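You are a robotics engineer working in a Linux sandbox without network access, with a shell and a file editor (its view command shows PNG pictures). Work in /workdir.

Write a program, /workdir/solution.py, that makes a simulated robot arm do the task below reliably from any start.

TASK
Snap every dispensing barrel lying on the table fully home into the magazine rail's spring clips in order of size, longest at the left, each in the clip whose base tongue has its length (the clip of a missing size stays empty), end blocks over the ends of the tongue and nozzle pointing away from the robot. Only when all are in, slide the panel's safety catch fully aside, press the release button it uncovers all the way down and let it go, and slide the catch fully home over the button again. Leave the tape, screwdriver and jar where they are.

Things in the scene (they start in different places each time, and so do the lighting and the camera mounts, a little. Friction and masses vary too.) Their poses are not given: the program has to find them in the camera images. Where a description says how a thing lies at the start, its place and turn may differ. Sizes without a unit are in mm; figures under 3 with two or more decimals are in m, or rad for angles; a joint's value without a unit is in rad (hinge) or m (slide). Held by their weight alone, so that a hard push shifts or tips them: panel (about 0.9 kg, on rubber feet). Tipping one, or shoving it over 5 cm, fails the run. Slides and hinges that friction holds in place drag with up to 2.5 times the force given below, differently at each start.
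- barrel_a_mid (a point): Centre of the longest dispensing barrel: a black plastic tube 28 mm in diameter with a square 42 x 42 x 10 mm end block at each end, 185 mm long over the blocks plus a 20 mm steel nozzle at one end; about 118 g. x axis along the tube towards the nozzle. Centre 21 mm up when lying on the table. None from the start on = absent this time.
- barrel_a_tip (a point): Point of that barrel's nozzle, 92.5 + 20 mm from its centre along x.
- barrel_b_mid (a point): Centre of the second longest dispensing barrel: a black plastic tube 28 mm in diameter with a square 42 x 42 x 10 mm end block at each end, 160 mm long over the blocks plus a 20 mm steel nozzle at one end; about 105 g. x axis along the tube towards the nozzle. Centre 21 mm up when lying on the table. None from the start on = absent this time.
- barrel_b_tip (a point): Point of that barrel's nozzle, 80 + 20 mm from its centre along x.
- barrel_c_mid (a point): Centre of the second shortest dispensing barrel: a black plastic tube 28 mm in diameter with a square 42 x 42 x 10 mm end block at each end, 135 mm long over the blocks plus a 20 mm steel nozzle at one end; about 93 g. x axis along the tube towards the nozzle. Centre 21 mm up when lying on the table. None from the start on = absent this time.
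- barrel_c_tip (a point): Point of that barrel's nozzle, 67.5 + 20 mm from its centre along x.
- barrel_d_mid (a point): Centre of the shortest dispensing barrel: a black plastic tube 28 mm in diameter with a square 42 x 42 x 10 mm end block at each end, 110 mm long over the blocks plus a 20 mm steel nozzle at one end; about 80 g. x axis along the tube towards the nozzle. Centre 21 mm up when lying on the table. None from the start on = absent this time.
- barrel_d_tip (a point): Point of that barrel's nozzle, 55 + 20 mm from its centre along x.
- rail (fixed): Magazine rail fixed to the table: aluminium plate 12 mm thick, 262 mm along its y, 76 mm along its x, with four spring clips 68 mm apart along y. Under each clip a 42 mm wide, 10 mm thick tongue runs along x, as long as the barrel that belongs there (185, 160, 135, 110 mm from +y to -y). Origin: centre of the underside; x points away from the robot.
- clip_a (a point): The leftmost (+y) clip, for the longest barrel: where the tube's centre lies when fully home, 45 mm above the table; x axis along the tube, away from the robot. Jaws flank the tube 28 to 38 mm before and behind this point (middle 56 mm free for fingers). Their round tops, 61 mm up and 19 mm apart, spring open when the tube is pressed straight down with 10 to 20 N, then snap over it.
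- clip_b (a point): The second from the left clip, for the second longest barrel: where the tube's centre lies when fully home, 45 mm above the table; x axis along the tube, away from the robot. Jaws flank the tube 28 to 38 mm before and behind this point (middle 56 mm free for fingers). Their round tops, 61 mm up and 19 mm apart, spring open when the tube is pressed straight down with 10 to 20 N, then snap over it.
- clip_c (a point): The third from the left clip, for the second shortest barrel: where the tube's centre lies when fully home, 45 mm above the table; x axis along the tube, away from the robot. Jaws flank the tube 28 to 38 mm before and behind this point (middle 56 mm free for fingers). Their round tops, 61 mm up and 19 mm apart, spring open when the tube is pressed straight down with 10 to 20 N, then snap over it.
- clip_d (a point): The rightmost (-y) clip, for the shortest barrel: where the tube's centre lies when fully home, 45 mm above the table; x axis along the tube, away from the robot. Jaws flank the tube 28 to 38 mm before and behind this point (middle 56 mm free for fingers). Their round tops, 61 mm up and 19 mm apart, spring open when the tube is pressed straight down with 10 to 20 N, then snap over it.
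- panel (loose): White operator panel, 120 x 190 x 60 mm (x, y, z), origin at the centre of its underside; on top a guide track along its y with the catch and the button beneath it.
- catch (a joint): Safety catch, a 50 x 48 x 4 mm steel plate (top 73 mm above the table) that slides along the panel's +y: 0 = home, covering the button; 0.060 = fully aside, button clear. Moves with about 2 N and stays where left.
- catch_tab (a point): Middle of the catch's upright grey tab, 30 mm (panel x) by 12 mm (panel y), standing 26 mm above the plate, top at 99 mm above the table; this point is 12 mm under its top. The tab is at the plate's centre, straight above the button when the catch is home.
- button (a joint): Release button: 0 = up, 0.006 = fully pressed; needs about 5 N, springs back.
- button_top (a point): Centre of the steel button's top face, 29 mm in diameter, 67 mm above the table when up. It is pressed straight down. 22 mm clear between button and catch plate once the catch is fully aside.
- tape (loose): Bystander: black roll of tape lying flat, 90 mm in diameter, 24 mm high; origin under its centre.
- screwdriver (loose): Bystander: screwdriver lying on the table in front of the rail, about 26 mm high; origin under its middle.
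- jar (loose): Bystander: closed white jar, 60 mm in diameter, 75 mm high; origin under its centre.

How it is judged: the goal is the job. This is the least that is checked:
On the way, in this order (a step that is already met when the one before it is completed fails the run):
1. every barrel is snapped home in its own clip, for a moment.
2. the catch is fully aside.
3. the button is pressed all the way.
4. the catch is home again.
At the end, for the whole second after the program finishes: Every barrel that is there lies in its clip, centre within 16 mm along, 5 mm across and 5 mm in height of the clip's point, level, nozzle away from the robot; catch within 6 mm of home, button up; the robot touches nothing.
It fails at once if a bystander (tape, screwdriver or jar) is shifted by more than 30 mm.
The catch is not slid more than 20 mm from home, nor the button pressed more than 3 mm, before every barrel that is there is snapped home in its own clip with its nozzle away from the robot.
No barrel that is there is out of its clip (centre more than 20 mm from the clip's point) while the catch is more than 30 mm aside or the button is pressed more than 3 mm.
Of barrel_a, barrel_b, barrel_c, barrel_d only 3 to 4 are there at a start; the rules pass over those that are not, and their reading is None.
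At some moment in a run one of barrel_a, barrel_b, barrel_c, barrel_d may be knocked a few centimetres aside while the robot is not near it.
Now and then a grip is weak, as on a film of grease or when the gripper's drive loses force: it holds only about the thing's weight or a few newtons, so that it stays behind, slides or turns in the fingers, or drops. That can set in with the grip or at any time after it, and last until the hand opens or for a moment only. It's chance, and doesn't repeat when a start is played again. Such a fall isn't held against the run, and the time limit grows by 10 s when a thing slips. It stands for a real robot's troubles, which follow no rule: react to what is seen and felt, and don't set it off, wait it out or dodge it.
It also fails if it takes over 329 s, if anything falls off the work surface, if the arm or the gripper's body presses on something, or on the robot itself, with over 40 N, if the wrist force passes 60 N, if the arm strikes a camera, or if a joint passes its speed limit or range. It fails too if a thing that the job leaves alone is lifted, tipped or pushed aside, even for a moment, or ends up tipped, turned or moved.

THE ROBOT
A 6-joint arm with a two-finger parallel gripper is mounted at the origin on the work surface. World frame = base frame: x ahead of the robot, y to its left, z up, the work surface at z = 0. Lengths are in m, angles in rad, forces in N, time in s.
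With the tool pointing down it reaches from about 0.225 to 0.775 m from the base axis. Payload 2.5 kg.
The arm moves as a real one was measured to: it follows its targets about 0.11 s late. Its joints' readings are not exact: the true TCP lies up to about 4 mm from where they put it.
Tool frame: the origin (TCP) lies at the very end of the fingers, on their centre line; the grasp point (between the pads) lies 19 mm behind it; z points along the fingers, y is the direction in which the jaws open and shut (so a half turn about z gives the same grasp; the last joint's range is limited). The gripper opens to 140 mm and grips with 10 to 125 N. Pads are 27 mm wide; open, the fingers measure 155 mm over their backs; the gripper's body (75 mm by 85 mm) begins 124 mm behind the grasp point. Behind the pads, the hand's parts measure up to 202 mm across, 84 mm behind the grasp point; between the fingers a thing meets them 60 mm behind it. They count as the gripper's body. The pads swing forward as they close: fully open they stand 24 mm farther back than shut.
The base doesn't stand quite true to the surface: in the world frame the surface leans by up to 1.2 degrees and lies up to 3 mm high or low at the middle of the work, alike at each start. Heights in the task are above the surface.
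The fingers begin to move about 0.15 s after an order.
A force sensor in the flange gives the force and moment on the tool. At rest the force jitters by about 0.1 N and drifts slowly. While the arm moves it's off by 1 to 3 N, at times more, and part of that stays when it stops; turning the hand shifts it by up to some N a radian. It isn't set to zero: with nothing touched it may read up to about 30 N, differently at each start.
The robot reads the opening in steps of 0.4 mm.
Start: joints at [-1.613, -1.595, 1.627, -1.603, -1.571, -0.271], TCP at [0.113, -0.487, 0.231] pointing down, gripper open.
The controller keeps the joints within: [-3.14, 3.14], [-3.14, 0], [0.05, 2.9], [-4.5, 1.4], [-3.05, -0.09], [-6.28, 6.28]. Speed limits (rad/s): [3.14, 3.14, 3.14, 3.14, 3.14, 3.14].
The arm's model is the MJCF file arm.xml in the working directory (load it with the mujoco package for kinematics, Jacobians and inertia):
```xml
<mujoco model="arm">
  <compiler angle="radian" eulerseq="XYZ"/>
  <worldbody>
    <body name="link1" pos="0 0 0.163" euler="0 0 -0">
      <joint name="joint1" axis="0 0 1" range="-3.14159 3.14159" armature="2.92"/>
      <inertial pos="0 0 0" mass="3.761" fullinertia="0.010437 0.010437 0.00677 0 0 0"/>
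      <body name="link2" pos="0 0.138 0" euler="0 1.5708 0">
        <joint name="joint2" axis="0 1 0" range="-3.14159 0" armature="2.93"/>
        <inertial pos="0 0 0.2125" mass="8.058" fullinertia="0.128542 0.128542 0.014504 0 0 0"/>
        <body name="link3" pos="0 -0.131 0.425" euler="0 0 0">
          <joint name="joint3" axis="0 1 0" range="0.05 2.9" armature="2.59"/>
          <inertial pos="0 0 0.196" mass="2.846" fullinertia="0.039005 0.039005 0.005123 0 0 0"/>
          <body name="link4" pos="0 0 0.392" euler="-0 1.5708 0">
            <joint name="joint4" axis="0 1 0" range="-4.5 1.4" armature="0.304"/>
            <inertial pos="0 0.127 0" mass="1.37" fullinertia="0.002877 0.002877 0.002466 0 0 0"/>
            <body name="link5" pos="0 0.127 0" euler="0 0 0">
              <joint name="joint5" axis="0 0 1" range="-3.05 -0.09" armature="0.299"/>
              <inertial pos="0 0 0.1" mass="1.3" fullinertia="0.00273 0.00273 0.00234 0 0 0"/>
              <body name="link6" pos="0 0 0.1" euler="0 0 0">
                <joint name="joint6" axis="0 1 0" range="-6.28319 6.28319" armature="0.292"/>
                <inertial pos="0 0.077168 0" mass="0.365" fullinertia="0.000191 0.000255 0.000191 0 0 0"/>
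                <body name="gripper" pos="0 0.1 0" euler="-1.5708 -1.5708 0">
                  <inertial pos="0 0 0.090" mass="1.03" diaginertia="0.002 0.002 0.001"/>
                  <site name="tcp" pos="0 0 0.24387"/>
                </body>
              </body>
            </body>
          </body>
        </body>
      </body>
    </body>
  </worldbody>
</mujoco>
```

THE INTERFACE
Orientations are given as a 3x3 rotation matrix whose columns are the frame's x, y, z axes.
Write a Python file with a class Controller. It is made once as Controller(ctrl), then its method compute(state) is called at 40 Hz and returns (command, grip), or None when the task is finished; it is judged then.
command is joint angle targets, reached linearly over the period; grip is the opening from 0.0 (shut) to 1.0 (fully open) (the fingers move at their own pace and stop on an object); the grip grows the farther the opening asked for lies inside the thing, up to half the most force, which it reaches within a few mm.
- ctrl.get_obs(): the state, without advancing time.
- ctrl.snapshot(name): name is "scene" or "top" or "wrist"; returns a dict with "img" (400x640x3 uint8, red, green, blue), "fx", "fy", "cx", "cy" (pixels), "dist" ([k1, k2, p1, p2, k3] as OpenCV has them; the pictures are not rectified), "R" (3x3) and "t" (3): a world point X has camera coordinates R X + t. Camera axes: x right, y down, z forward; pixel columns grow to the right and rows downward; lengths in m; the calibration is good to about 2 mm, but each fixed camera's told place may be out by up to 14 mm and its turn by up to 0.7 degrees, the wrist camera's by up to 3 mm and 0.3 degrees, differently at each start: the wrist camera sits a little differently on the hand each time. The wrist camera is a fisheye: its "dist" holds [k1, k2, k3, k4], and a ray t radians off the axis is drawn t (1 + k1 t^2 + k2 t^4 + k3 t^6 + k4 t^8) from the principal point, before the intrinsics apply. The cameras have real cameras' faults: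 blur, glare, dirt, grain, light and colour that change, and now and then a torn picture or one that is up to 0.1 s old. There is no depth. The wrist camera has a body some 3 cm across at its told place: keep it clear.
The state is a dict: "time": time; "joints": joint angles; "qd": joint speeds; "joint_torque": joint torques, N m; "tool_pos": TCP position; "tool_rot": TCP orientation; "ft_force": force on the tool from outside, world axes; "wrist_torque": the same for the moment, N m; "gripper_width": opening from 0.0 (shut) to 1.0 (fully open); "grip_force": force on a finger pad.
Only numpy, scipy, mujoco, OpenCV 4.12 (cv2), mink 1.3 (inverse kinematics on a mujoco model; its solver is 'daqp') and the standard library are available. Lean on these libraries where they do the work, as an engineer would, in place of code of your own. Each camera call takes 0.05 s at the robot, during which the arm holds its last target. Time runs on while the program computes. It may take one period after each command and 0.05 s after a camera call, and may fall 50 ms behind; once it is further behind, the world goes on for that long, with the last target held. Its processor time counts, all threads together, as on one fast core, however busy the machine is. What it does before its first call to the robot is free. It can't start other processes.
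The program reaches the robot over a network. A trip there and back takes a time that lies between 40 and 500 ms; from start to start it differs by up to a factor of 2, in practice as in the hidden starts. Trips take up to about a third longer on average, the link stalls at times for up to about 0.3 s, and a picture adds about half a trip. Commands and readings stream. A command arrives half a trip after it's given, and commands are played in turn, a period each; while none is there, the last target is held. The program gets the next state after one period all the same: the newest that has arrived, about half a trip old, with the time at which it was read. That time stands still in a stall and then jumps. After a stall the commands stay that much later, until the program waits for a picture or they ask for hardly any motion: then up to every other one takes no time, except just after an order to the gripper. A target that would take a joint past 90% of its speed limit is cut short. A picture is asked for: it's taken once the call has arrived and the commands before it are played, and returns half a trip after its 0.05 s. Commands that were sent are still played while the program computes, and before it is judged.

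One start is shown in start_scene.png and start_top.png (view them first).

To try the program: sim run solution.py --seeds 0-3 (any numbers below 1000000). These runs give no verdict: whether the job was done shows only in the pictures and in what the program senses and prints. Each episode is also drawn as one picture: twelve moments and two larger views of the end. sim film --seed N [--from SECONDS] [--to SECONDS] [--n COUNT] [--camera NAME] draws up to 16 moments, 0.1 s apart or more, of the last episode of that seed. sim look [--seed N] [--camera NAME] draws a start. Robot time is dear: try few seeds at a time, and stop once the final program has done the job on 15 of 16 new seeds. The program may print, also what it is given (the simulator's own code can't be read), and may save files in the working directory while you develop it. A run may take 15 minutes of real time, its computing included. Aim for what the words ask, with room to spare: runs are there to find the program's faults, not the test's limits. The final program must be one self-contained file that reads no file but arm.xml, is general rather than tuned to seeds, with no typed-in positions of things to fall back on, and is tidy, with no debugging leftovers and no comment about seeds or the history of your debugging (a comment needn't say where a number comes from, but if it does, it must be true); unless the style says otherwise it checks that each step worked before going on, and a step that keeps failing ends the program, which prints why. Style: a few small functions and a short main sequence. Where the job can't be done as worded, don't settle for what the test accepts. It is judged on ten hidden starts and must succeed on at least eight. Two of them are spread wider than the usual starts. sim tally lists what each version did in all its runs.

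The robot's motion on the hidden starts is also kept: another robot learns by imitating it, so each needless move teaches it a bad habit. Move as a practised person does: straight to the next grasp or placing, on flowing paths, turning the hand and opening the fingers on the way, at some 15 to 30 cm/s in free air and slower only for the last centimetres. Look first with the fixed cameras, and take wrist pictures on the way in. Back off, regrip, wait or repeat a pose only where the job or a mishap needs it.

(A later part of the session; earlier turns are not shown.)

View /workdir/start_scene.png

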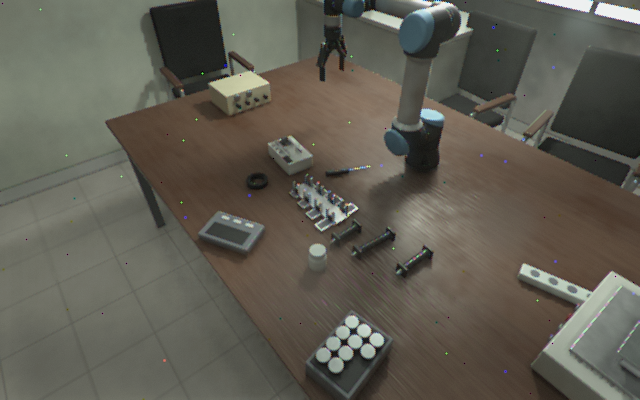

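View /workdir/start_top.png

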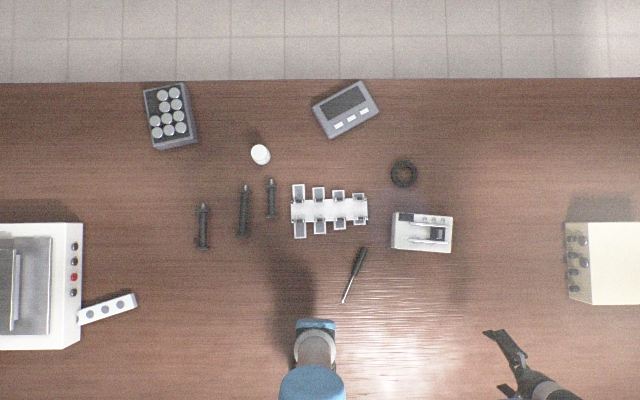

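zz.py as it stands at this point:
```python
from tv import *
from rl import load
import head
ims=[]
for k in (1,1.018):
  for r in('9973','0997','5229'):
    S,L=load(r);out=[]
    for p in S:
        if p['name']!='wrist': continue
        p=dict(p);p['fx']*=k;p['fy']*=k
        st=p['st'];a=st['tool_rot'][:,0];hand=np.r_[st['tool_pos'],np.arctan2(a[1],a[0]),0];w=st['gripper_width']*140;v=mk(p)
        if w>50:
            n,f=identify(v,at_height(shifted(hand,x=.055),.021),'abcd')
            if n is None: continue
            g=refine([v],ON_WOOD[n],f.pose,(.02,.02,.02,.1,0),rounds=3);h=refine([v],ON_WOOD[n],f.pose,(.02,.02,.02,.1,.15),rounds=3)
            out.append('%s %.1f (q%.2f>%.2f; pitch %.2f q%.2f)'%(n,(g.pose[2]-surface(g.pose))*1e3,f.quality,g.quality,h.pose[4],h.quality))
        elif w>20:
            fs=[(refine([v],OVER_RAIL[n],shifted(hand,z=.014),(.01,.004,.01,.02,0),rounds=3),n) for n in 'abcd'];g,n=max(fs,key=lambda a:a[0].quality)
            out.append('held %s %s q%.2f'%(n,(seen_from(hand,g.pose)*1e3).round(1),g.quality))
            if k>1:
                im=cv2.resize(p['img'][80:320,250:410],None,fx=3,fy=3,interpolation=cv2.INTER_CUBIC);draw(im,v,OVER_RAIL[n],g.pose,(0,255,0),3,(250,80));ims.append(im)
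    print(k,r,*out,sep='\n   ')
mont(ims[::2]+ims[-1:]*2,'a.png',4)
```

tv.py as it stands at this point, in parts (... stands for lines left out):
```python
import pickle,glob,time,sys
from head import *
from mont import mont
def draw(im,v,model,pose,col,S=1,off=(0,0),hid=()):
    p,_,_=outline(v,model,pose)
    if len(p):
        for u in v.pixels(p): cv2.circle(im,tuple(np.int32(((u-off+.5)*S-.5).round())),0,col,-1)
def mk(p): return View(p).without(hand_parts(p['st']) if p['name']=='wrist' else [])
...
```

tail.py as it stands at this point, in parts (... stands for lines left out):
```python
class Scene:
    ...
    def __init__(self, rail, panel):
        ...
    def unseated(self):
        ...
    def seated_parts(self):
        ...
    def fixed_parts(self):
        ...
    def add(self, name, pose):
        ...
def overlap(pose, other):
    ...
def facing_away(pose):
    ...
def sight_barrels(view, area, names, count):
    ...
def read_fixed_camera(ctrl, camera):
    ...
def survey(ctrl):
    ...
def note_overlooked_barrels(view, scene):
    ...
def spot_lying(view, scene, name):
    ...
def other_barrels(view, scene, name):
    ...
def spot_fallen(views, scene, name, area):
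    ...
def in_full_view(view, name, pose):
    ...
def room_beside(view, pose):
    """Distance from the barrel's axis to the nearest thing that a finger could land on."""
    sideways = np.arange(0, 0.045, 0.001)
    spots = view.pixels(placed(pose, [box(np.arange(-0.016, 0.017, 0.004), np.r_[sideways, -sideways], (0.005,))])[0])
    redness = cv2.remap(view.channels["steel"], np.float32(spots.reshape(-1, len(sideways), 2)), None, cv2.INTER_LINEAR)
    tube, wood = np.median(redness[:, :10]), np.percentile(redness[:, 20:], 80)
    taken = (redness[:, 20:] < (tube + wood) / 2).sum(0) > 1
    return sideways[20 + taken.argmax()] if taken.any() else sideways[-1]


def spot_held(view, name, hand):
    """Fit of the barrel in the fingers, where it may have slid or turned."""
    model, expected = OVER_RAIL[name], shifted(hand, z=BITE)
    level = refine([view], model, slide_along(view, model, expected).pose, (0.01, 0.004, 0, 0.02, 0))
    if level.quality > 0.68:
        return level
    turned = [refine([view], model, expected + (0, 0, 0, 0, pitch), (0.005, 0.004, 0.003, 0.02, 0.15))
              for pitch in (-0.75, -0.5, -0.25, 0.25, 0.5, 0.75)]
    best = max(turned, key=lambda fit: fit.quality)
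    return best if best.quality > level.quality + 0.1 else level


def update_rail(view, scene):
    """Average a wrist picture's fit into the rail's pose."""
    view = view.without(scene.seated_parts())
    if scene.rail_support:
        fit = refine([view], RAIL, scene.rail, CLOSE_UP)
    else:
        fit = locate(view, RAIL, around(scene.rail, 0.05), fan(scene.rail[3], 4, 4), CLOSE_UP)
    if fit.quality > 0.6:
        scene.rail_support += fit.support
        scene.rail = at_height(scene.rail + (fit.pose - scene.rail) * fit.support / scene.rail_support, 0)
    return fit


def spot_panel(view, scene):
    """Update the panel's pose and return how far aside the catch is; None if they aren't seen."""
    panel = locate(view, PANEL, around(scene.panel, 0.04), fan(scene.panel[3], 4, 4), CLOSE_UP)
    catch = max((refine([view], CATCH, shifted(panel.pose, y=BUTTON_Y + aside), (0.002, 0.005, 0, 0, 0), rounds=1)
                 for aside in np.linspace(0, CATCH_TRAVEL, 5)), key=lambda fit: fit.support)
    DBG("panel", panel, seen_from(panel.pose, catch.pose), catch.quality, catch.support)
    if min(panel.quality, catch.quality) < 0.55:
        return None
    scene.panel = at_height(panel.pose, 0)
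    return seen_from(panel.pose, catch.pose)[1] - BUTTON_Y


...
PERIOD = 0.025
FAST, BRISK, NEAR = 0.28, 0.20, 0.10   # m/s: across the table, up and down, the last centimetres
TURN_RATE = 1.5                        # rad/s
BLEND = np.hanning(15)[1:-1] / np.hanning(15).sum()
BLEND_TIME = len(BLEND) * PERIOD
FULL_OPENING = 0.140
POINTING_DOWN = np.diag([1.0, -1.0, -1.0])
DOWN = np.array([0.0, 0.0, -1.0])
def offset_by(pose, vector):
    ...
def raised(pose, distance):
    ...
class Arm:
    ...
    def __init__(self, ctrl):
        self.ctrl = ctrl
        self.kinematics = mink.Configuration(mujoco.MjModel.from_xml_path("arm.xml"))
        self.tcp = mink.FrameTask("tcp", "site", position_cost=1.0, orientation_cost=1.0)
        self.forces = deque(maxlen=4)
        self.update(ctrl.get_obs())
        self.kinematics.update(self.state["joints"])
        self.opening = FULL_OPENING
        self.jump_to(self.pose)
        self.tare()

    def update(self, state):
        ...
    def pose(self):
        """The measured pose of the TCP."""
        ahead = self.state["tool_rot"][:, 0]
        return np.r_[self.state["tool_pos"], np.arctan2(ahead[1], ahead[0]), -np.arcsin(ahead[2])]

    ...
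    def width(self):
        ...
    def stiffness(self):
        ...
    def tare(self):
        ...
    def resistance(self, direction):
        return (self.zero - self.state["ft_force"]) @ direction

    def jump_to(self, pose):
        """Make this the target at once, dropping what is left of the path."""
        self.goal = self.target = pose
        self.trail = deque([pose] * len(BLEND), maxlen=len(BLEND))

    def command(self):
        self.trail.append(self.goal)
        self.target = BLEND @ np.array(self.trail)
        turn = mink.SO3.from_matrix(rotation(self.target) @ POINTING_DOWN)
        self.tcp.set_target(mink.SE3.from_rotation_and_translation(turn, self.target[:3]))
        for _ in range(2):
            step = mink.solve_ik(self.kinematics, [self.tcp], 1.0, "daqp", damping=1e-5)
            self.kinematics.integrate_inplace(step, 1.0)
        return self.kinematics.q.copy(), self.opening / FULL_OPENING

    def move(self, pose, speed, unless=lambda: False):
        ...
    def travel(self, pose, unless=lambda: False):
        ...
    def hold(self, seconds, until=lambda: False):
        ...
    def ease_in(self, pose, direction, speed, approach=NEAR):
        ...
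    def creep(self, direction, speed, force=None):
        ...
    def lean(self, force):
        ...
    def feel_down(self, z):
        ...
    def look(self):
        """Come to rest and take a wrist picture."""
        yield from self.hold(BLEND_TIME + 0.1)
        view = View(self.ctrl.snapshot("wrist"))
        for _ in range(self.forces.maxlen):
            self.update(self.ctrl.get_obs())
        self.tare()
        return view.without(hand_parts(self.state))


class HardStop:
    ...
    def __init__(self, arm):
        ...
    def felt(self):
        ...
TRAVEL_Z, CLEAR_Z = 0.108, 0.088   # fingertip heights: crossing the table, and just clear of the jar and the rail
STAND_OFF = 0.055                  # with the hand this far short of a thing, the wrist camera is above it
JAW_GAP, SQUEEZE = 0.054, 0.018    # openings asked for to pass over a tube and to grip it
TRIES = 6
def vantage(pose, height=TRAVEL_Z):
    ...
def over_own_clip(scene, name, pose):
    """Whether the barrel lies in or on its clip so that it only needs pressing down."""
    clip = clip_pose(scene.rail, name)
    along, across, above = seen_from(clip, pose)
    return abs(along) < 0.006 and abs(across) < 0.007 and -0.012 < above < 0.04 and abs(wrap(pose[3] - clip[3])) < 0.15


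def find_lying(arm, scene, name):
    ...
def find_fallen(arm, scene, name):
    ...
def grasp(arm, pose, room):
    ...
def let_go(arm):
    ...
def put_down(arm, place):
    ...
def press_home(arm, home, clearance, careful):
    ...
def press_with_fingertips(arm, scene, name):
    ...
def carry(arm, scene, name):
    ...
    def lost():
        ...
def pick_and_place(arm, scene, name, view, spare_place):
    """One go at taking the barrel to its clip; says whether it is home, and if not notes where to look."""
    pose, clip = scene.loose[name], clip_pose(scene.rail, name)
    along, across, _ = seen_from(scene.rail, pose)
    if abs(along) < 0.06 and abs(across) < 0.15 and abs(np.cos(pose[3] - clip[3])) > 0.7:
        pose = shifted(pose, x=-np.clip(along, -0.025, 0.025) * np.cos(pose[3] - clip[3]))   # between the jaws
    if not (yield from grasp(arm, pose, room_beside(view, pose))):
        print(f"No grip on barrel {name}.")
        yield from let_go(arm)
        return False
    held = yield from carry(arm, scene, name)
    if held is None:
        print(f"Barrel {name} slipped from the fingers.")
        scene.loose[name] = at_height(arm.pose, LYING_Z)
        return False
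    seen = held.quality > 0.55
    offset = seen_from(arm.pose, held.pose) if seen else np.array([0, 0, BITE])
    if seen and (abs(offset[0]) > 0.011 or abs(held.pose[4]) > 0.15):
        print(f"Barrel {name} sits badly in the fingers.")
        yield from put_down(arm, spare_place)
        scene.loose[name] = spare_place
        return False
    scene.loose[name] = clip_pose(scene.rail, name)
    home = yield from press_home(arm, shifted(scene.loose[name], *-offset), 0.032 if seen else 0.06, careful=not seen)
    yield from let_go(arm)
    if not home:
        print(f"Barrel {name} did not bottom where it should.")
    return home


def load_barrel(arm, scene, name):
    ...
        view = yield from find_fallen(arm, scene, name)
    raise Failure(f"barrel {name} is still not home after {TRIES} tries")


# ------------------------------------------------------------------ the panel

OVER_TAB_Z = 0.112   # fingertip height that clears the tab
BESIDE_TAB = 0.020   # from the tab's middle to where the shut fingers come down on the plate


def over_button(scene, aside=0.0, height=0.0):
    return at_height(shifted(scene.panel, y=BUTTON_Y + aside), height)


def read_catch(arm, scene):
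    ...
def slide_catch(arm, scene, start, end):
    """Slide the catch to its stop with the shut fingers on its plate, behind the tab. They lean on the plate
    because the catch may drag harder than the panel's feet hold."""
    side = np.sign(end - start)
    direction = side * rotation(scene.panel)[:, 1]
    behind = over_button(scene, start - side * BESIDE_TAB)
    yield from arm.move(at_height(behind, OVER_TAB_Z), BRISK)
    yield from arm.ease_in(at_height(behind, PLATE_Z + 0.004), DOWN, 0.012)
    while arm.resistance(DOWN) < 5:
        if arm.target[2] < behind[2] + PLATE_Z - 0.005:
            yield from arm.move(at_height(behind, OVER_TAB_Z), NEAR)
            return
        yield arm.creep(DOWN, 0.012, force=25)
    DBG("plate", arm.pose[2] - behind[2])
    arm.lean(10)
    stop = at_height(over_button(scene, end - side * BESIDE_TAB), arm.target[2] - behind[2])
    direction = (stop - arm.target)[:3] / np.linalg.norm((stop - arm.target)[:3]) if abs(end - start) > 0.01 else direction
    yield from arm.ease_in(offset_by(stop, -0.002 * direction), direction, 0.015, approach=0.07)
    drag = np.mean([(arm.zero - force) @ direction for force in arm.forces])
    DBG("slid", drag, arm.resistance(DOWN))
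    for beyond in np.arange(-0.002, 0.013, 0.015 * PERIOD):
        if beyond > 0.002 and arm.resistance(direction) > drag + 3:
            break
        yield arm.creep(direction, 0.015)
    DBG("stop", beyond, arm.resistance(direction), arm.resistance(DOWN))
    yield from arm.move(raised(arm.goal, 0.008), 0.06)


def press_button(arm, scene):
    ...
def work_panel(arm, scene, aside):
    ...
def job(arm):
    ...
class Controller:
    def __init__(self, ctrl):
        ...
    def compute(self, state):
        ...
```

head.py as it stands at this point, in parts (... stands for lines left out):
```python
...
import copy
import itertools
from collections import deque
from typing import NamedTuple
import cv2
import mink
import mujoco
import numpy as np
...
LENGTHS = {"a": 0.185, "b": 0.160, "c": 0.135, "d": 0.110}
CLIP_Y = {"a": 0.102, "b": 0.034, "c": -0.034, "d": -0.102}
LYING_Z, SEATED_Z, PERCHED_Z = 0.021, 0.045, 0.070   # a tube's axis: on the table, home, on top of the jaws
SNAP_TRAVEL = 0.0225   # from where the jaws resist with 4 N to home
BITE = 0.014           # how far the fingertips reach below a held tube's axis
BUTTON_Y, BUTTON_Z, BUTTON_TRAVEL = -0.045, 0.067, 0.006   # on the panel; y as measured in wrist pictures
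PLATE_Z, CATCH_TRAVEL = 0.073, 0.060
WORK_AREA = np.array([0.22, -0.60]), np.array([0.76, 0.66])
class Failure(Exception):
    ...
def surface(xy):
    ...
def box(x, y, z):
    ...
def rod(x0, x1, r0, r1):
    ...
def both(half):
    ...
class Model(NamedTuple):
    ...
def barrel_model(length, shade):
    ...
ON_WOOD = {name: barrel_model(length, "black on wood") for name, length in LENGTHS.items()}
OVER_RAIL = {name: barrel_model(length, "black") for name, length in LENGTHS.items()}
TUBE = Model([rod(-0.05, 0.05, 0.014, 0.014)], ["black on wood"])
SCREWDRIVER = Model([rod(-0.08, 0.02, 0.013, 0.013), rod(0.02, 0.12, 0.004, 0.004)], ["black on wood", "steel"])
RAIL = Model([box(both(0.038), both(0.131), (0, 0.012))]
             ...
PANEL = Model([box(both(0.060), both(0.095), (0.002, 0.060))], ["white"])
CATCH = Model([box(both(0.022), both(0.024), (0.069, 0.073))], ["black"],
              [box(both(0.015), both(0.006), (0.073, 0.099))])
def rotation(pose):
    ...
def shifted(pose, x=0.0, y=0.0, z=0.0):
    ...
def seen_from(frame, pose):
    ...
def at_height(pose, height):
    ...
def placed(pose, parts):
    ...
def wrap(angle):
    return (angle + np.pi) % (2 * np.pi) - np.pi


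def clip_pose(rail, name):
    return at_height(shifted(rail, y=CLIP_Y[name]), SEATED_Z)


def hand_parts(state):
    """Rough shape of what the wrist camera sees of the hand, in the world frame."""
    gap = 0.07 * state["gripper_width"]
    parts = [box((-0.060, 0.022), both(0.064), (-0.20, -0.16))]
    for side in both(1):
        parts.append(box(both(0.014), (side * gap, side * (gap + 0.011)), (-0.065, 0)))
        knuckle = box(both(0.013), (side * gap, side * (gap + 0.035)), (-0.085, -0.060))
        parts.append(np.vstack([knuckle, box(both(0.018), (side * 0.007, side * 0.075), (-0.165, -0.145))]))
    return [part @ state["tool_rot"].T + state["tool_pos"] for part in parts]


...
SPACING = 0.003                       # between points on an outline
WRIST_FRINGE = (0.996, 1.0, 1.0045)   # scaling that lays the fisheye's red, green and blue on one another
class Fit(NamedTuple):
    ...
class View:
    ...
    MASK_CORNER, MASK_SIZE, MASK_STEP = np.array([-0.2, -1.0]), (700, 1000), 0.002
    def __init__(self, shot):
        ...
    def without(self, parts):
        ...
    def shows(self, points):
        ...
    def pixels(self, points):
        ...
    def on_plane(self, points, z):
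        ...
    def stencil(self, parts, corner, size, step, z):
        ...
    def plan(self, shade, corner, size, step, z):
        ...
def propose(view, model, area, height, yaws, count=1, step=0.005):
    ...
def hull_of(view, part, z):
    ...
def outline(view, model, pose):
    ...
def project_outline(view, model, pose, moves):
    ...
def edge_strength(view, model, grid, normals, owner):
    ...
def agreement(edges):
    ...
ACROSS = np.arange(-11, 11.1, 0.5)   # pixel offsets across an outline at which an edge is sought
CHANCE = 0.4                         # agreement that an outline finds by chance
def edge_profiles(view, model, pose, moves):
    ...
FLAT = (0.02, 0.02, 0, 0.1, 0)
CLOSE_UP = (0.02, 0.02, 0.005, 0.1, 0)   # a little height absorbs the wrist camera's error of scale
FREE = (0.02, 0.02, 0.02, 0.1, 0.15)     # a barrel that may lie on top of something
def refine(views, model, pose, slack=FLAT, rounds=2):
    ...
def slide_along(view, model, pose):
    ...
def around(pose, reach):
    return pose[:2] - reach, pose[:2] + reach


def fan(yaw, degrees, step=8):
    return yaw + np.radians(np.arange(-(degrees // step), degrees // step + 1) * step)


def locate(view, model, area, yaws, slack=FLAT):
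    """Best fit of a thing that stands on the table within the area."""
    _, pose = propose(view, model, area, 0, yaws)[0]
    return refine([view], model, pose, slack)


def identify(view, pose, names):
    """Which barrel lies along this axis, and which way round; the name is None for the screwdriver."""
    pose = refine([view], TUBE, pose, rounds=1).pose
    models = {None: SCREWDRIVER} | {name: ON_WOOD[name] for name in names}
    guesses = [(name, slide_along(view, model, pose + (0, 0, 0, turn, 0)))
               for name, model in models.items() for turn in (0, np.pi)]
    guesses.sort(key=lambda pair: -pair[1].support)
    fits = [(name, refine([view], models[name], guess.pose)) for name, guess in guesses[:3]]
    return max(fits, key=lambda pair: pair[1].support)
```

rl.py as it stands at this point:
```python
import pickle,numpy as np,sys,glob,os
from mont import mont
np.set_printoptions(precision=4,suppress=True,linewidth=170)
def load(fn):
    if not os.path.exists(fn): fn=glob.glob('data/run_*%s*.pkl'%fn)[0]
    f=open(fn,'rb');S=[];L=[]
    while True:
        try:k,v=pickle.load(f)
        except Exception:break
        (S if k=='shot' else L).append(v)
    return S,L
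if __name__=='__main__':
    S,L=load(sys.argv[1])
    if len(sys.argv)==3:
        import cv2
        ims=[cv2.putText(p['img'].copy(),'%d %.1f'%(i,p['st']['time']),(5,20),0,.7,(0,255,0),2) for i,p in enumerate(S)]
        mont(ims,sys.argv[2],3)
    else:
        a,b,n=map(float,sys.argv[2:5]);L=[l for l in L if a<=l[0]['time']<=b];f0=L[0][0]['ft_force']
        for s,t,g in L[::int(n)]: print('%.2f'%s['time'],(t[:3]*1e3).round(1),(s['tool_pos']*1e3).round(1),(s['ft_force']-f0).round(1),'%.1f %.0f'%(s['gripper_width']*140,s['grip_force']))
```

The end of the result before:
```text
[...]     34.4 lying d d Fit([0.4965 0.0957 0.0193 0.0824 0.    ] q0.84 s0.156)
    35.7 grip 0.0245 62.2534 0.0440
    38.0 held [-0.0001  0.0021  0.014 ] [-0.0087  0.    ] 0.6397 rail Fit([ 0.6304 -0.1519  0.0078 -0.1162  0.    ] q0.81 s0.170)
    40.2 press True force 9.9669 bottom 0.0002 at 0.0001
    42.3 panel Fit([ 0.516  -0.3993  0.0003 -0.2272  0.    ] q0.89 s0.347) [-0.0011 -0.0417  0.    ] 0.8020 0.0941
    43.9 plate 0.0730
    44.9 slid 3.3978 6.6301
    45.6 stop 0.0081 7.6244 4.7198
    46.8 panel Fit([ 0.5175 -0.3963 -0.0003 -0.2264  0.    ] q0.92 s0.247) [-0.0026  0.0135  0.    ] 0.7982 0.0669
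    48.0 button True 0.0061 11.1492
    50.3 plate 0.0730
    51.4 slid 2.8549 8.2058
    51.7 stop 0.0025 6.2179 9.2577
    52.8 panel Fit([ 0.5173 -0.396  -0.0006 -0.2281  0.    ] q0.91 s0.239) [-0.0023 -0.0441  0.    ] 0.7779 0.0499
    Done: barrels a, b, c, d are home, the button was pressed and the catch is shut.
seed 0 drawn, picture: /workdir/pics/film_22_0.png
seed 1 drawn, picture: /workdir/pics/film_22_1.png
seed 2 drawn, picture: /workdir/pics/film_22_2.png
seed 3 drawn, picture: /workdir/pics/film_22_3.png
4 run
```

```bash
cd /workdir; cat head.py tail.py > lib.py; echo 'def DBG(*a): pass' >> lib.py; sed -i 's/from head import/from lib import/' tv.py; cat > hv.py <<'E'
from tv import *
from rl import load
def at(r,t):
    S,_=load(r);return min(S,key=lambda p:abs(p['st']['time']-t))
def crop(p):
    im=p['img'][60:320,220:440];return cv2.resize(np.uint8(255*(im/255.)**.7),None,fx=2.2,fy=2.2,interpolation=cv2.INTER_CUBIC)
if __name__=='__main__':
  mont([crop(at(*a)) for a in(('5155',7.1),('5155',15.8),('5155',27.1),('5155',37.5),('5186',7.7),('5185',34.3),('5421',34),('5421',50.4))],'a.png',4)
E
python hv.py
```

View /workdir/a.png

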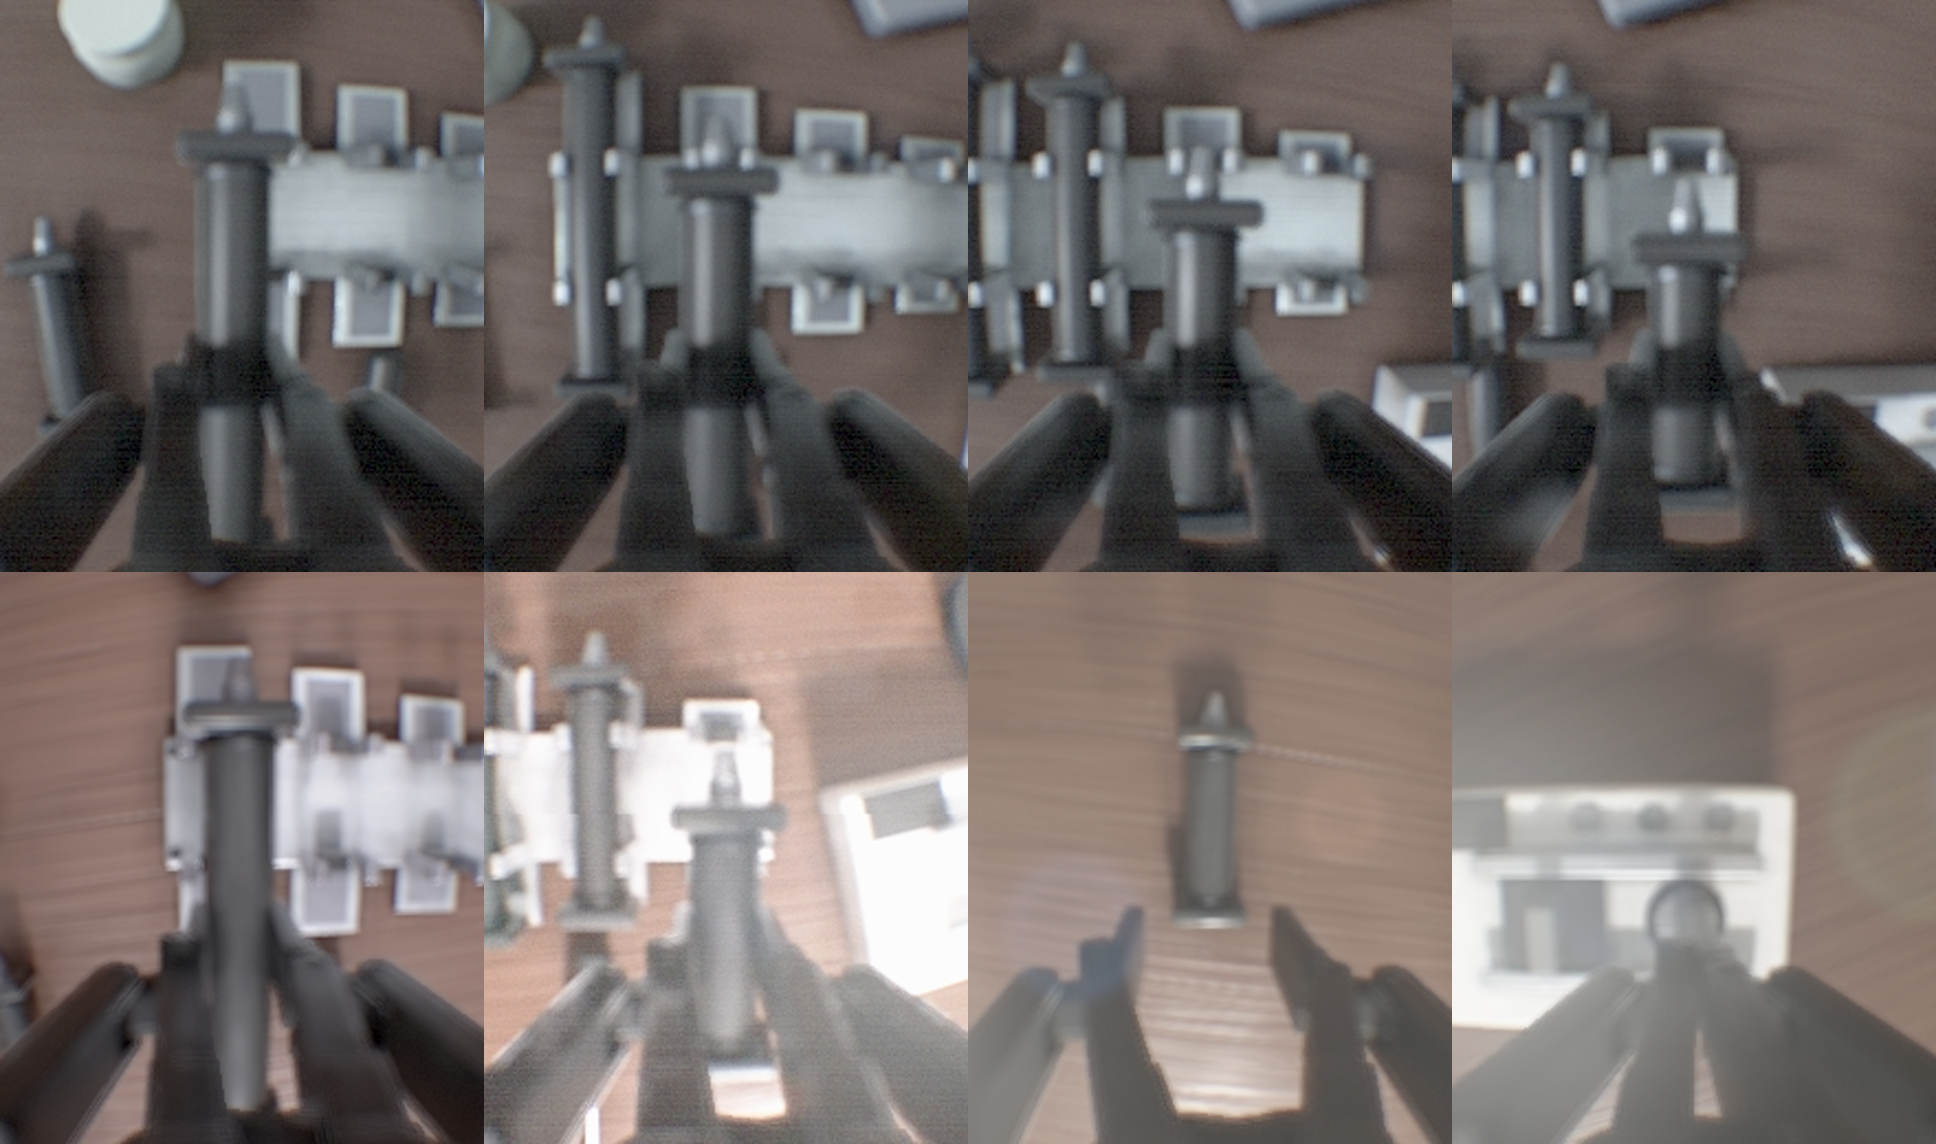

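```bash
cd /workdir; cat > ed.py <<'E'
class Ed:
    def __init__(s,fn): s.fn=fn; s.s=open(fn).read()
    def rep(s,a,b):
        assert a in s.s,a
        s.s=s.s.replace(a,b)
    def between(s,a,b,new):
        i=s.s.index(a);j=s.s.index(b,i);s.s=s.s[:i]+new+s.s[j:]
    def save(s): open(s.fn,'w').write(s.s)
E
cat > mk.sh <<'E'
cat head.py tail.py > lib.py; echo 'def DBG(*a): pass' >> lib.py; cat head.py tail.py devtail.py > dev.py
E
python - <<'E'
from ed import Ed
e=Ed('tail.py')
e.between("def spot_held","def update_rail",'''def spot_held(view, name, hand):
    """Fit of the barrel in the fingers. Its offset also holds the camera's own, which so drops out of the placing."""
    model, slack = OVER_RAIL[name], (0.005, 0.003, 0, 0.01, 0)
    centred = refine([view], model, shifted(hand, z=BITE), slack)
    slid = refine([view], model, slide_along(view, model, centred.pose).pose, slack)
    return slid if slid.quality > centred.quality + 0.05 else centred


''')
e.rep('''    panel = locate(view, PANEL, around(scene.panel, 0.04), fan(scene.panel[3], 4, 4), CLOSE_UP)
''','''    panel = relocate(view, PANEL, scene.panel)
''')
e.rep('''    view = view.without(scene.seated_parts())
    if scene.rail_support:
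        fit = refine([view], RAIL, scene.rail, CLOSE_UP)
    else:
        fit = locate(view, RAIL, around(scene.rail, 0.05), fan(scene.rail[3], 4, 4), CLOSE_UP)
''','''    fit = relocate(view.without(scene.seated_parts()), RAIL, scene.rail)
''')
e.rep("-0.012 < above < 0.04","above < 0.04")
e.rep("held.quality > 0.55","held.quality > 0.45")
e.rep("seen and (abs(offset[0]) > 0.011 or abs(held.pose[4]) > 0.15)","abs(offset[0]) > 0.011")
e.rep("0.032 if seen else 0.06, careful=not seen)","0.032 if seen else 0.06, careful=not seen or abs(offset[0]) > 0.006)")
e.save()
e=Ed('head.py')
e.between("def locate","def identify",'''def locate(view, model, area, yaws, slack=FLAT):
    """Best fit of a thing that stands on the table within the area."""
    _, pose = propose(view, model, area, 0, yaws)[0]
    return refine([view], model, pose, slack)


def relocate(view, model, pose):
    """Close-up fit of a standing thing whose pose is known to a few centimetres or better."""
    fits = refine([view], model, pose, CLOSE_UP), locate(view, model, around(pose, 0.045), fan(pose[3], 4, 4), CLOSE_UP)
    return max(fits, key=lambda fit: fit.support)


''')
e.save()
E
sh mk.sh; cat > zz.py <<'E'
from tv import *
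from rl import load
for fn in sorted(glob.glob('data/run_*'))[1:]:
    S,L=load(fn);print(fn);k=None
    for p in S:
        if p['name']!='wrist': continue
        st=p['st'];a=st['tool_rot'][:,0];hand=np.r_[st['tool_pos'],np.arctan2(a[1],a[0]),0];w=st['gripper_width']*140;v=mk(p)
        if w>50:
            n,f=identify(v,at_height(shifted(hand,x=.055),.021),'abcd')
            if n is None: continue
            k=n;sw=np.arange(0,.045,.001)
            spots = v.pixels(placed(f.pose, [box(np.arange(-0.016, 0.017, 0.004), np.r_[sw, -sw], (0.005,))])[0])
            r = cv2.remap(v.channels["steel"], np.float32(spots.reshape(-1, len(sw), 2)), None, cv2.INTER_LINEAR)
            t,wd=np.median(r[:,:10]),np.percentile(r[:,20:],80);r=np.sort((r-t)/(wd-t),0)[1]
            print('   ',n,'q%.2f contrast %.2f'%(f.quality,wd-t),r[16:40:2].round(1))
        elif w>20:
            g=spot_held(v,k,hand);print('      held',k,(seen_from(hand,g.pose)*1e3).round(1),round(g.quality,2))
E
python zz.py
```

```text
data/run_216940399973.pkl
    a q0.83 contrast 0.37 [0.8 0.9 1.  0.9 1.  1.  1.  1.  1.  1.  1.  1. ]
      held a [-1.9  0.  14. ] 0.78
    b q0.84 contrast 0.35 [0.8 0.9 0.9 0.9 0.9 1.  1.  0.9 0.9 0.9 0.9 0.9]
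      held b [-2.3  0.2 14. ] 0.66
    c q0.83 contrast 0.34 [0.8 0.9 0.9 0.9 0.9 0.9 0.9 0.9 0.9 0.9 0.9 0.9]
      held c [-2.   0.7 14. ] 0.7
    d q0.81 contrast 0.36 [0.7 0.8 0.8 0.8 0.8 0.9 0.8 0.8 0.8 0.8 0.8 0.8]
      held d [-1.2 -0.1 14. ] 0.65
data/run_217187800997.pkl
    a q0.83 contrast 0.30 [0.7 0.8 0.9 0.9 0.9 0.9 0.9 0.9 0.9 0.9 0.9 0.8]
      held a [-1.3  2.2 14. ] 0.71
    b q0.83 contrast 0.30 [0.7 0.9 0.9 0.9 0.9 0.9 0.9 0.9 0.9 0.9 0.9 0.9]
      held b [-2.   2.4 14. ] 0.7
    d q0.85 contrast 0.30 [0.7 0.9 0.9 0.9 0.9 0.9 0.9 0.9 0.9 0.9 0.9 0.9]
      held d [-1.3  2.1 14. ] 0.66
data/run_217187805229.pkl
    a q0.78 contrast 0.28 [0.6 0.7 0.7 0.8 0.8 0.9 0.9 0.9 0.9 0.9 0.9 0.9]
      held a [-1.2  0.8 14. ] 0.71
    b q0.82 contrast 0.28 [0.6 0.7 0.7 0.8 0.8 0.8 0.8 0.9 0.9 0.9 0.8 0.8]
      held b [-5.4  0.9 14. ] 0.72
    c q0.78 contrast 0.26 [0.5 0.6 0.7 0.7 0.8 0.8 0.8 0.8 0.8 0.8 0.8 0.8]
    c q0.79 contrast 0.25 [0.4 0.6 0.6 0.7 0.7 0.7 0.7 0.8 0.8 0.8 0.8 0.8]
      held c [ 0.8  0.6 14. ] 0.64
    d q0.82 contrast 0.26 [0.7 0.8 0.8 0.9 0.9 0.9 0.9 0.9 0.9 0.9 0.9 0.9]
      held d [-0.6  0.6 14. ] 0.7
data/run_217576815155.pkl
    a q0.80 contrast 0.25 [0.6 0.7 0.8 0.8 0.8 0.8 0.8 0.9 0.9 0.9 0.9 0.9]
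      held a [-1.2  4.5 14. ] 0.7
    b q0.83 contrast 0.25 [0.6 0.7 0.7 0.7 0.7 0.8 0.8 0.9 0.9 0.9 0.9 0.9]
      held b [-2.1  5.5 14. ] 0.56
    c q0.86 contrast 0.25 [0.7 0.8 0.8 0.8 0.8 0.9 0.9 0.9 0.9 0.9 0.9 0.9]
      held c [-0.5  4.9 14. ] 0.5
    d q0.83 contrast 0.26 [0.5 0.6 0.7 0.7 0.7 0.7 0.8 0.8 0.8 0.8 0.8 0.8]
      held d [-0.5  4.4 14. ] 0.59
data/run_217576815185.pkl
    a q0.83 contrast 0.31 [0.7 0.8 0.9 0.9 0.9 0.9 0.9 0.9 0.9 0.9 0.9 0.9]
      held a [ 0.3  0.9 14. ] 0.7
    b q0.84 contrast 0.30 [0.7 0.8 0.9 0.9 0.9 0.9 0.9 0.9 0.9 0.9 0.9 0.9]
      held b [-1.   1.1 14. ] 0.69
    c q0.83 contrast 0.32 [0.8 0.9 0.9 0.9 0.9 0.9 0.9 0.9 0.9 0.9 0.9 0.9]
      held c [ 0.   1.3 14. ] 0.69
    d q0.80 contrast 0.30 [0.7 0.8 0.9 0.9 0.9 0.9 0.9 0.9 0.9 1.  0.9 0.9]
      held d [-1.9  2.1 14. ] 0.54
data/run_217576815186.pkl
    a q0.80 contrast 0.34 [0.9 0.9 0.9 0.9 0.9 1.  1.  0.9 0.9 0.9 0.9 0.9]
      held a [-0.7  2.3 14. ] 0.67
    b q0.83 contrast 0.33 [0.9 0.9 0.9 0.9 0.9 0.9 0.9 1.  1.  1.  1.  0.9]
      held b [-0.8  2.  14. ] 0.71
    c q0.86 contrast 0.33 [0.8 0.9 0.9 0.9 0.9 0.9 0.9 0.9 0.9 0.9 0.9 0.9]
      held c [ 0.4  2.4 14. ] 0.7
    b q0.68 contrast -0.01 [1.  1.4 1.5 1.5 1.5 1.4 1.3 1.  0.7 0.7 0.6 0.7]
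    d q0.84 contrast 0.32 [0.9 1.  1.  1.  1.  1.  1.  0.9 0.9 0.9 0.9 0.9]
      held d [-0.1  1.9 14. ] 0.63
data/run_217576815421.pkl
    a q0.81 contrast 0.26 [0.7 0.8 0.9 0.9 0.9 0.9 0.9 0.9 0.9 1.  0.9 0.9]
      held a [-1.9  1.4 14. ] 0.73
    b q0.86 contrast 0.23 [0.6 0.7 0.8 0.8 0.8 0.9 0.9 0.9 0.9 0.9 0.9 0.9]
      held b [-1.5  1.4 14. ] 0.74
    c q0.80 contrast 0.24 [0.6 0.7 0.7 0.7 0.8 0.8 0.8 0.8 0.8 0.8 0.8 0.8]
      held c [-0.6  1.3 14. ] 0.67
    d q0.77 contrast 0.25 [0.4 0.4 0.5 0.6 0.7 0.9 0.9 0.9 0.9 0.9 0.9 0.9]
      held d [ 0.4  1.  14. ] 0.68
```

```bash
cd /workdir; python - <<'E'
from ed import Ed
e=Ed('tail.py')
e.rep('''    taken = (redness[:, 20:] < (tube + wood) / 2).sum(0) > 1
    return sideways[20 + taken.argmax()] if taken.any() else sideways[-1]''','''    taken = (redness[:, 22:] < tube + 0.4 * (wood - tube)).sum(0) > 1
    return sideways[22 + taken.argmax()] if taken.any() else sideways[-1]''')
e.rep('''"""Fit of the barrel in the fingers. Its offset also holds the camera's own, which so drops out of the placing."""''','''"""Fit of the barrel in the fingers, along which it may have slid."""''')
e.rep('''        self.forces = deque(maxlen=4)
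''','''        self.forces = deque(maxlen=4)
        self.sideways, self.alignments = 0.0, []
''')
e.rep('''        return np.r_[self.state["tool_pos"], np.arctan2(ahead[1], ahead[0]), -np.arcsin(ahead[2])]
''','''        told = np.r_[self.state["tool_pos"], np.arctan2(ahead[1], ahead[0]), -np.arcsin(ahead[2])]
        return shifted(told, y=self.sideways)
''')
e.rep("(turn, self.target[:3])","(turn, shifted(self.target, y=-self.sideways)[:3])")
e.rep('''    def command(self):''','''    def align(self, error):
        """The wrist camera saw a held tube this far left of the TCP. As the fingers centre the tube, that is
        the error of the camera's mount; poses are from now on meant as the camera sees them."""
        self.alignments.append(self.sideways + error)
        change = np.median(self.alignments) - self.sideways
        self.sideways += change
        self.jump_to(shifted(self.target, y=change))

    def command(self):''')
e.rep("hand_parts(self.state)","hand_parts(self.pose, self.width)")
e.rep('''    offset = seen_from(arm.pose, held.pose) if seen else np.array([0, 0, BITE])
    if abs(offset[0]) > 0.011:''','''    ahead, left, _ = seen_from(arm.pose, held.pose) if seen else np.zeros(3)
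    if abs(ahead) > 0.008:''')
e.rep('''    scene.loose[name] = clip_pose(scene.rail, name)
    home = yield from press_home(arm, shifted(scene.loose[name], *-offset), 0.032 if seen else 0.06, careful=not seen or abs(offset[0]) > 0.006)
''','''    if seen:
        arm.align(left)
    scene.loose[name] = clip = clip_pose(scene.rail, name)
    home = yield from press_home(arm, shifted(clip, x=-ahead, z=-BITE), 0.032 if seen else 0.06,
                                 careful=not seen or abs(ahead) > 0.005)
''')
e.rep("BESIDE_TAB = 0.020","BESIDE_TAB = 0.022")
e.rep("np.arange(-0.002, 0.013,","np.arange(-0.002, 0.014,")
e.save()
e=Ed('head.py')
e.rep("def hand_parts(state):","def hand_parts(pose, width):")
e.rep('0.07 * state["gripper_width"]','width / 2')
e.rep('''    return [part @ state["tool_rot"].T + state["tool_pos"] for part in parts]''','''    return placed(pose, [part * (1, 1, -1) for part in parts])''')
e.save()
e=Ed('tv.py')
e.rep("hand_parts(p['st'])","hand_parts(np.r_[p['st']['tool_pos'],np.arctan2(p['st']['tool_rot'][1,0],p['st']['tool_rot'][0,0]),0],p['st']['gripper_width']*.14)")
e.save()
E
cat > droptail.py <<'E'

# ---- induced drops, to exercise the recovery: first carry of each barrel, at a given distance from its clip's vantage
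_carry = carry; _done = set(); _inj = {'n': 0}
DROP = DROPSPEC
def carry(arm, scene, name):
    g = _carry(arm, scene, name)
    while True:
        try: c = next(g)
        except StopIteration as e: return e.value
        if name in DROP and name not in _done and arm.target[2] > .07 and np.linalg.norm((arm.target - vantage(clip_pose(scene.rail, name)))[:2]) < DROP[name]:
            _done.add(name); _inj['n'] = 12; DBG('INJECT drop', name)
        yield c
_cmd = Arm.command
def _command(s):
    q, g = _cmd(s)
    if _inj['n'] > 0: _inj['n'] -= 1; g = .032 / .14
    return q, g
Arm.command = _command
E
sh mk.sh; (cat dev.py; sed 's/DROPSPEC/{"a":.15,"b":.09,"c":.05,"d":.02}/' droptail.py) > drop.py; sim run drop.py --seeds 4,5
```

```text
seed 4: ran (71.51 s, 2.07 s of it while the program computed)
  peaks (forces smoothed over 0.04 s; joint_speed as a share of its limit): {'wrist_N': 20.14, 'joint_speed': 0.56}
  printed:
    data/run_217832294314.pkl
    0.0 [ 0.6265 -0.157  -0.0013 -0.1362  0.    ] [ 0.3793 -0.3034 -0.0058 -0.3565  0.    ] {'b': array([0.4869, 0.1729, 0.0194, 0.1992, 0.    ]), 'a': array([0.5728, 0.339 , 0.0209, 0.2305, 0.    ]), 'c': array([0.4675, 0.253 , 0.0198, 0.0636, 0.    ])}
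    4.6 lying a a Fit([0.5755 0.3398 0.0218 0.2385 0.    ] q0.84 s0.231)
    6.2 grip 0.0245 62.3411 0.0440
    7.7 INJECT drop a
    Barrel a slipped from the fingers.
    9.4   candidate Fit([ 0.5869  0.0141  0.0256 -0.0652  0.0104] q0.85 s0.197) 0.0265 a Fit([ 0.5878  0.015   0.0201 -0.0661  0.    ] q0.85 s0.196)
    9.4 fallen a [ 0.5878  0.015   0.0201 -0.0661  0.    ]
    10.4   candidate Fit([ 0.5887  0.0155  0.0178 -0.0694 -0.0208] q0.84 s0.428) 0.0187 a Fit([ 0.5891  0.0156  0.0201 -0.0699  0.    ] q0.84 s0.228)
    10.4 fallen a [ 0.5891  0.0156  0.0201 -0.0699  0.    ]
    12.2 grip 0.0245 62.4364 0.0390
    13.5 held [-0.0002  0.0021  0.014 ] [0.0029 0.    ] 0.7269 rail Fit([ 0.6371 -0.1577  0.002  -0.1204  0.    ] q0.82 s0.365)
    15.8 press True force 8.7846 bottom 0.0001 at 0.0003
    18.0 lying b b Fit([0.4948 0.1643 0.0197 0.2006 0.    ] q0.84 s0.211)
    19.5 grip 0.0245 62.3866 0.0440
    20.9 INJECT drop b
    Barrel b slipped from the fingers.
    22.4   candidate Fit([ 0.5573 -0.0882  0.0326  0.591  -0.3494] q0.80 s0.138) 0.0346 b Fit([ 0.5588 -0.0848  0.0191  0.6452  0.    ] q0.75 s0.119)
    22.4 fallen b [ 0.5573 -0.0882  0.0326  0.591  -0.3494]
    28.1 grip 0.0260 62.4244 0.0220
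    29.5 held [-0.0052 -0.0013  0.014 ] [-0.0093  0.    ] 0.6893 rail Fit([ 0.6368 -0.1578  0.0003 -0.1213  0.    ] q0.85 s0.340)
    32.8 press False force 5.9531 bottom 0.0000 at -0.0030
    Barrel b did not bottom where it should.
    34.2   candidate Fit([ 0.6445 -0.1251  0.0462 -0.121  -0.0746] q0.78 s0.180) 0.0471 b Fit([ 0.6348 -0.1239  0.0201  3.0318  0.    ] q0.70 s0.142)
    34.2 fallen b [ 0.6445 -0.1251  0.0462 -0.121  -0.0746]
    37.3 press True force 5.7646 bottom 0.0000 at -0.0003
    39.7 lying c c Fit([0.4699 0.2523 0.0198 0.0613 0.    ] q0.85 s0.190)
    41.1 grip 0.0245 62.3810 0.0440
    43.2 INJECT drop c
    Barrel c slipped from the fingers.
    44.6   candidate Fit([ 0.5464 -0.1792  0.0146 -0.1858  0.1143] q0.69 s0.123) 0.0172 c Fit([ 0.5475 -0.1793  0.0184 -0.1847  0.    ] q0.69 s0.123)
    44.6 fallen c [ 0.5475 -0.1793  0.0184 -0.1847  0.    ]
    46.0 grip 0.0264 54.9633 0.0440
    47.1 held [ 0.0003 -0.0017  0.014 ] [0.0109 0.    ] 0.4154 rail Fit([ 0.6366 -0.1569  0.0018 -0.1213  0.    ] q0.80 s0.256)
    51.9 press False force 1.7430 bottom 0.0000 at -0.0030
    Barrel c did not bottom where it should.
    53.3   candidate Fit([ 0.6381 -0.1932  0.0247 -0.1306 -0.0712] q0.77 s0.155) 0.0261 c Fit([ 0.637  -0.1929  0.0196 -0.129   0.    ] q0.76 s0.154)
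    53.3 fallen c [ 0.637  -0.1929  0.0196 -0.129   0.    ]
    56.5 press True force 6.8885 bottom 0.0000 at -0.0003
    58.5 panel Fit([ 0.3901 -0.3058 -0.0048 -0.3425  0.    ] q0.90 s0.372) [-0.001  -0.0434  0.    ] 0.8172 0.0976
    60.4 plate 0.0731
    61.5 slid 2.7762 4.9394
    62.4 stop 0.0111 7.6202 3.3152
    63.6 panel Fit([ 0.392  -0.3035 -0.0049 -0.3474  0.    ] q0.91 s0.240) [-0.0022  0.0143  0.    ] 0.8069 0.0696
    65.2 button True 0.0060 11.6556
    67.7 plate 0.0731
    68.9 slid 0.7780 6.6097
    69.2 stop 0.0025 5.9311 9.2347
    70.2 panel Fit([ 0.3921 -0.3034 -0.0048 -0.3477  0.    ] q0.92 s0.246) [-0.0026 -0.0435  0.    ] 0.7415 0.0461
    Done: barrels a, b, c are home, the button was pressed and the catch is shut.
seed 5: ran (31.67 s, 1.93 s of it while the program computed)
  peaks (forces smoothed over 0.04 s; joint_speed as a share of its limit): {'wrist_N': 8.42, 'joint_speed': 0.39}
  printed:
    data/run_217832450762.pkl
    0.0 [ 0.5578 -0.0757 -0.0019 -0.073   0.    ] [ 0.3977 -0.3625 -0.0059 -0.5083  0.    ] {'a': array([0.5082, 0.3736, 0.0208, 0.2182, 0.    ]), 'd': array([ 0.6131,  0.1544,  0.0212, -0.2258,  0.    ]), 'c': array([ 0.4399,  0.1189,  0.0186, -0.1974,  0.    ]), 'b': array([ 0.4954,  0.2473,  0.02  , -0.0961,  0.    ])}
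    4.2 lying a a Fit([0.5051 0.3739 0.021  0.2249 0.    ] q0.87 s0.245)
    5.6 grip 0.0245 57.8271 0.0440
    6.9 INJECT drop a
    Barrel a slipped from the fingers.
    8.6   candidate Fit([ 0.5379  0.1064  0.0396 -0.2202  0.2135] q0.72 s0.169) 0.0407 a Fit([ 0.537   0.1115  0.0199 -0.2725  0.    ] q0.70 s0.160)
    8.6 fallen a [ 0.5379  0.1064  0.0396 -0.2202  0.2135]
    13.4 grip 0.0249 62.3705 0.0430
    14.6 held [0.0017 0.0007 0.014 ] [0.0004 0.    ] 0.6749 rail Fit([ 0.5603 -0.0763  0.0008 -0.065   0.    ] q0.88 s0.392)
    17.1 press True force 5.3321 bottom 0.0000 at -0.0032
    19.2 lying b b Fit([ 0.4885  0.2498  0.02   -0.0774  0.    ] q0.85 s0.218)
    20.6 grip 0.0245 58.2451 0.0440
    21.9 INJECT drop b
    Barrel b slipped from the fingers.
    23.4   candidate Fit([ 0.4802 -0.0168  0.0134  0.2796  0.0073] q0.54 s0.060) 0.0161 b Fit([ 0.4818 -0.0167  0.0184  0.2816  0.    ] q0.54 s0.056)
    23.4   candidate Fit([ 0.4778 -0.0171  0.0098  3.4211  0.0774] q0.52 s0.050) 0.0125 b Fit([ 0.4818 -0.0166  0.0183  6.5648  0.    ] q0.54 s0.056)
    23.4   candidate Fit([ 0.5846 -0.1194  0.0769  1.378  -0.1092] q0.48 s0.040) 0.0786 None Fit([ 0.5938 -0.1309  0.0193  1.5575  0.    ] q0.36 s-0.020)
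    23.4   candidate Fit([ 0.5057 -0.0293  0.0743  0.0103 -0.2305] q0.48 s0.040) 0.0766 None Fit([ 0.5215 -0.0252  0.0187 -0.0243  0.    ] q0.45 s0.024)
    23.4 fallen b None
    24.5   candidate Fit([ 0.4699 -0.257   0.0724 -0.46   -0.082 ] q0.52 s0.063) 0.0766 b Fit([ 0.461  -0.2917  0.0168 -0.511   0.    ] q0.46 s0.030)
    24.5   candidate Fit([ 0.4816 -0.0186  0.0298  0.2674  0.184 ] q0.52 s0.048) 0.0325 b Fit([ 0.4823 -0.0181  0.0184  0.2658  0.    ] q0.50 s0.042)
    24.5   candidate Fit([ 0.5007 -0.0282  0.0848  0.0106 -0.2363] q0.50 s0.046) 0.0872 b Fit([ 0.4821 -0.018   0.0186  0.2631  0.    ] q0.50 s0.043)
    24.5   candidate Fit([ 0.4749 -0.2455  0.0929 -0.4577 -0.0734] q0.49 s0.045) 0.0970 None Fit([ 0.5198 -0.2792  0.0169  2.6676  0.    ] q0.09 s-0.144)
    24.5 fallen b None
    25.6   candidate Fit([ 0.3465 -0.3112  0.0193  4.1856 -0.2118] q0.55 s0.075) 0.0256 None Fit([ 0.3327 -0.378   0.0147  7.4444  0.    ] q0.42 s0.009)
    25.6   candidate Fit([ 0.3448 -0.318   0.003   1.037   0.2779] q0.54 s0.074) 0.0093 None Fit([ 0.3328 -0.378   0.0146  1.1601  0.    ] q0.42 s0.010)
    25.6   candidate Fit([ 0.3476 -0.3076  0.0268  1.0336  0.2965] q0.54 s0.074) 0.0331 None Fit([ 0.3328 -0.3779  0.0147  1.1608  0.    ] q0.42 s0.009)
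    25.6   candidate Fit([ 0.369  -0.1641 -0.0098  2.7282  0.0292] q0.58 s0.062) -0.0047 None Fit([ 0.3417 -0.1427  0.0159  2.7155  0.    ] q0.90 s0.140)
    25.6 fallen b None
    26.5   candidate Fit([0.8808 0.0575 0.0752 0.0231 0.14  ] q0.67 s0.138) 0.0716 b Fit([1.0031 0.0522 0.0246 3.1569 0.    ] q0.16 s-0.128)
    26.5 fallen b [0.8808 0.0575 0.0752 0.0231 0.14  ]
    29.0   candidate Fit([0.8134 0.0604 0.0577 2.8287 0.8476] q0.56 s0.147) 0.0550 b Fit([0.7714 0.0765 0.0237 3.0552 0.    ] q0.31 s-0.023)
    29.0   candidate Fit([ 0.8157  0.06    0.0575 -0.3104 -0.8228] q0.55 s0.140) 0.0549 None Fit([0.7632 0.0765 0.0237 3.098  0.    ] q0.28 s-0.023)
    29.0   candidate Fit([ 0.8861  0.0624  0.0462  3.1353 -0.0633] q0.50 s0.099) 0.0425 None Fit([0.8912 0.0592 0.0247 6.4109 0.    ] q0.12 s-0.123)
    29.0   candidate Fit([ 0.8807  0.0633  0.034  -0.0068 -0.0956] q0.47 s0.067) 0.0304 b Fit([0.9291 0.0652 0.0246 3.1687 0.    ] q0.15 s-0.121)
    29.0 fallen b None
    30.2   candidate Fit([0.7295 0.1288 0.0501 2.6973 0.0506] q0.62 s0.038) 0.0483 None Fit([0.7202 0.1349 0.0228 2.6537 0.    ] q0.61 s0.027)
    30.2 fallen b [0.7295 0.1288 0.0501 2.6973 0.0506]
    Stopped: barrel b cannot be found
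seed 4 drawn, picture: /workdir/pics/film_24_4.png
seed 5 drawn, picture: /workdir/pics/film_24_5.png
2 run
```

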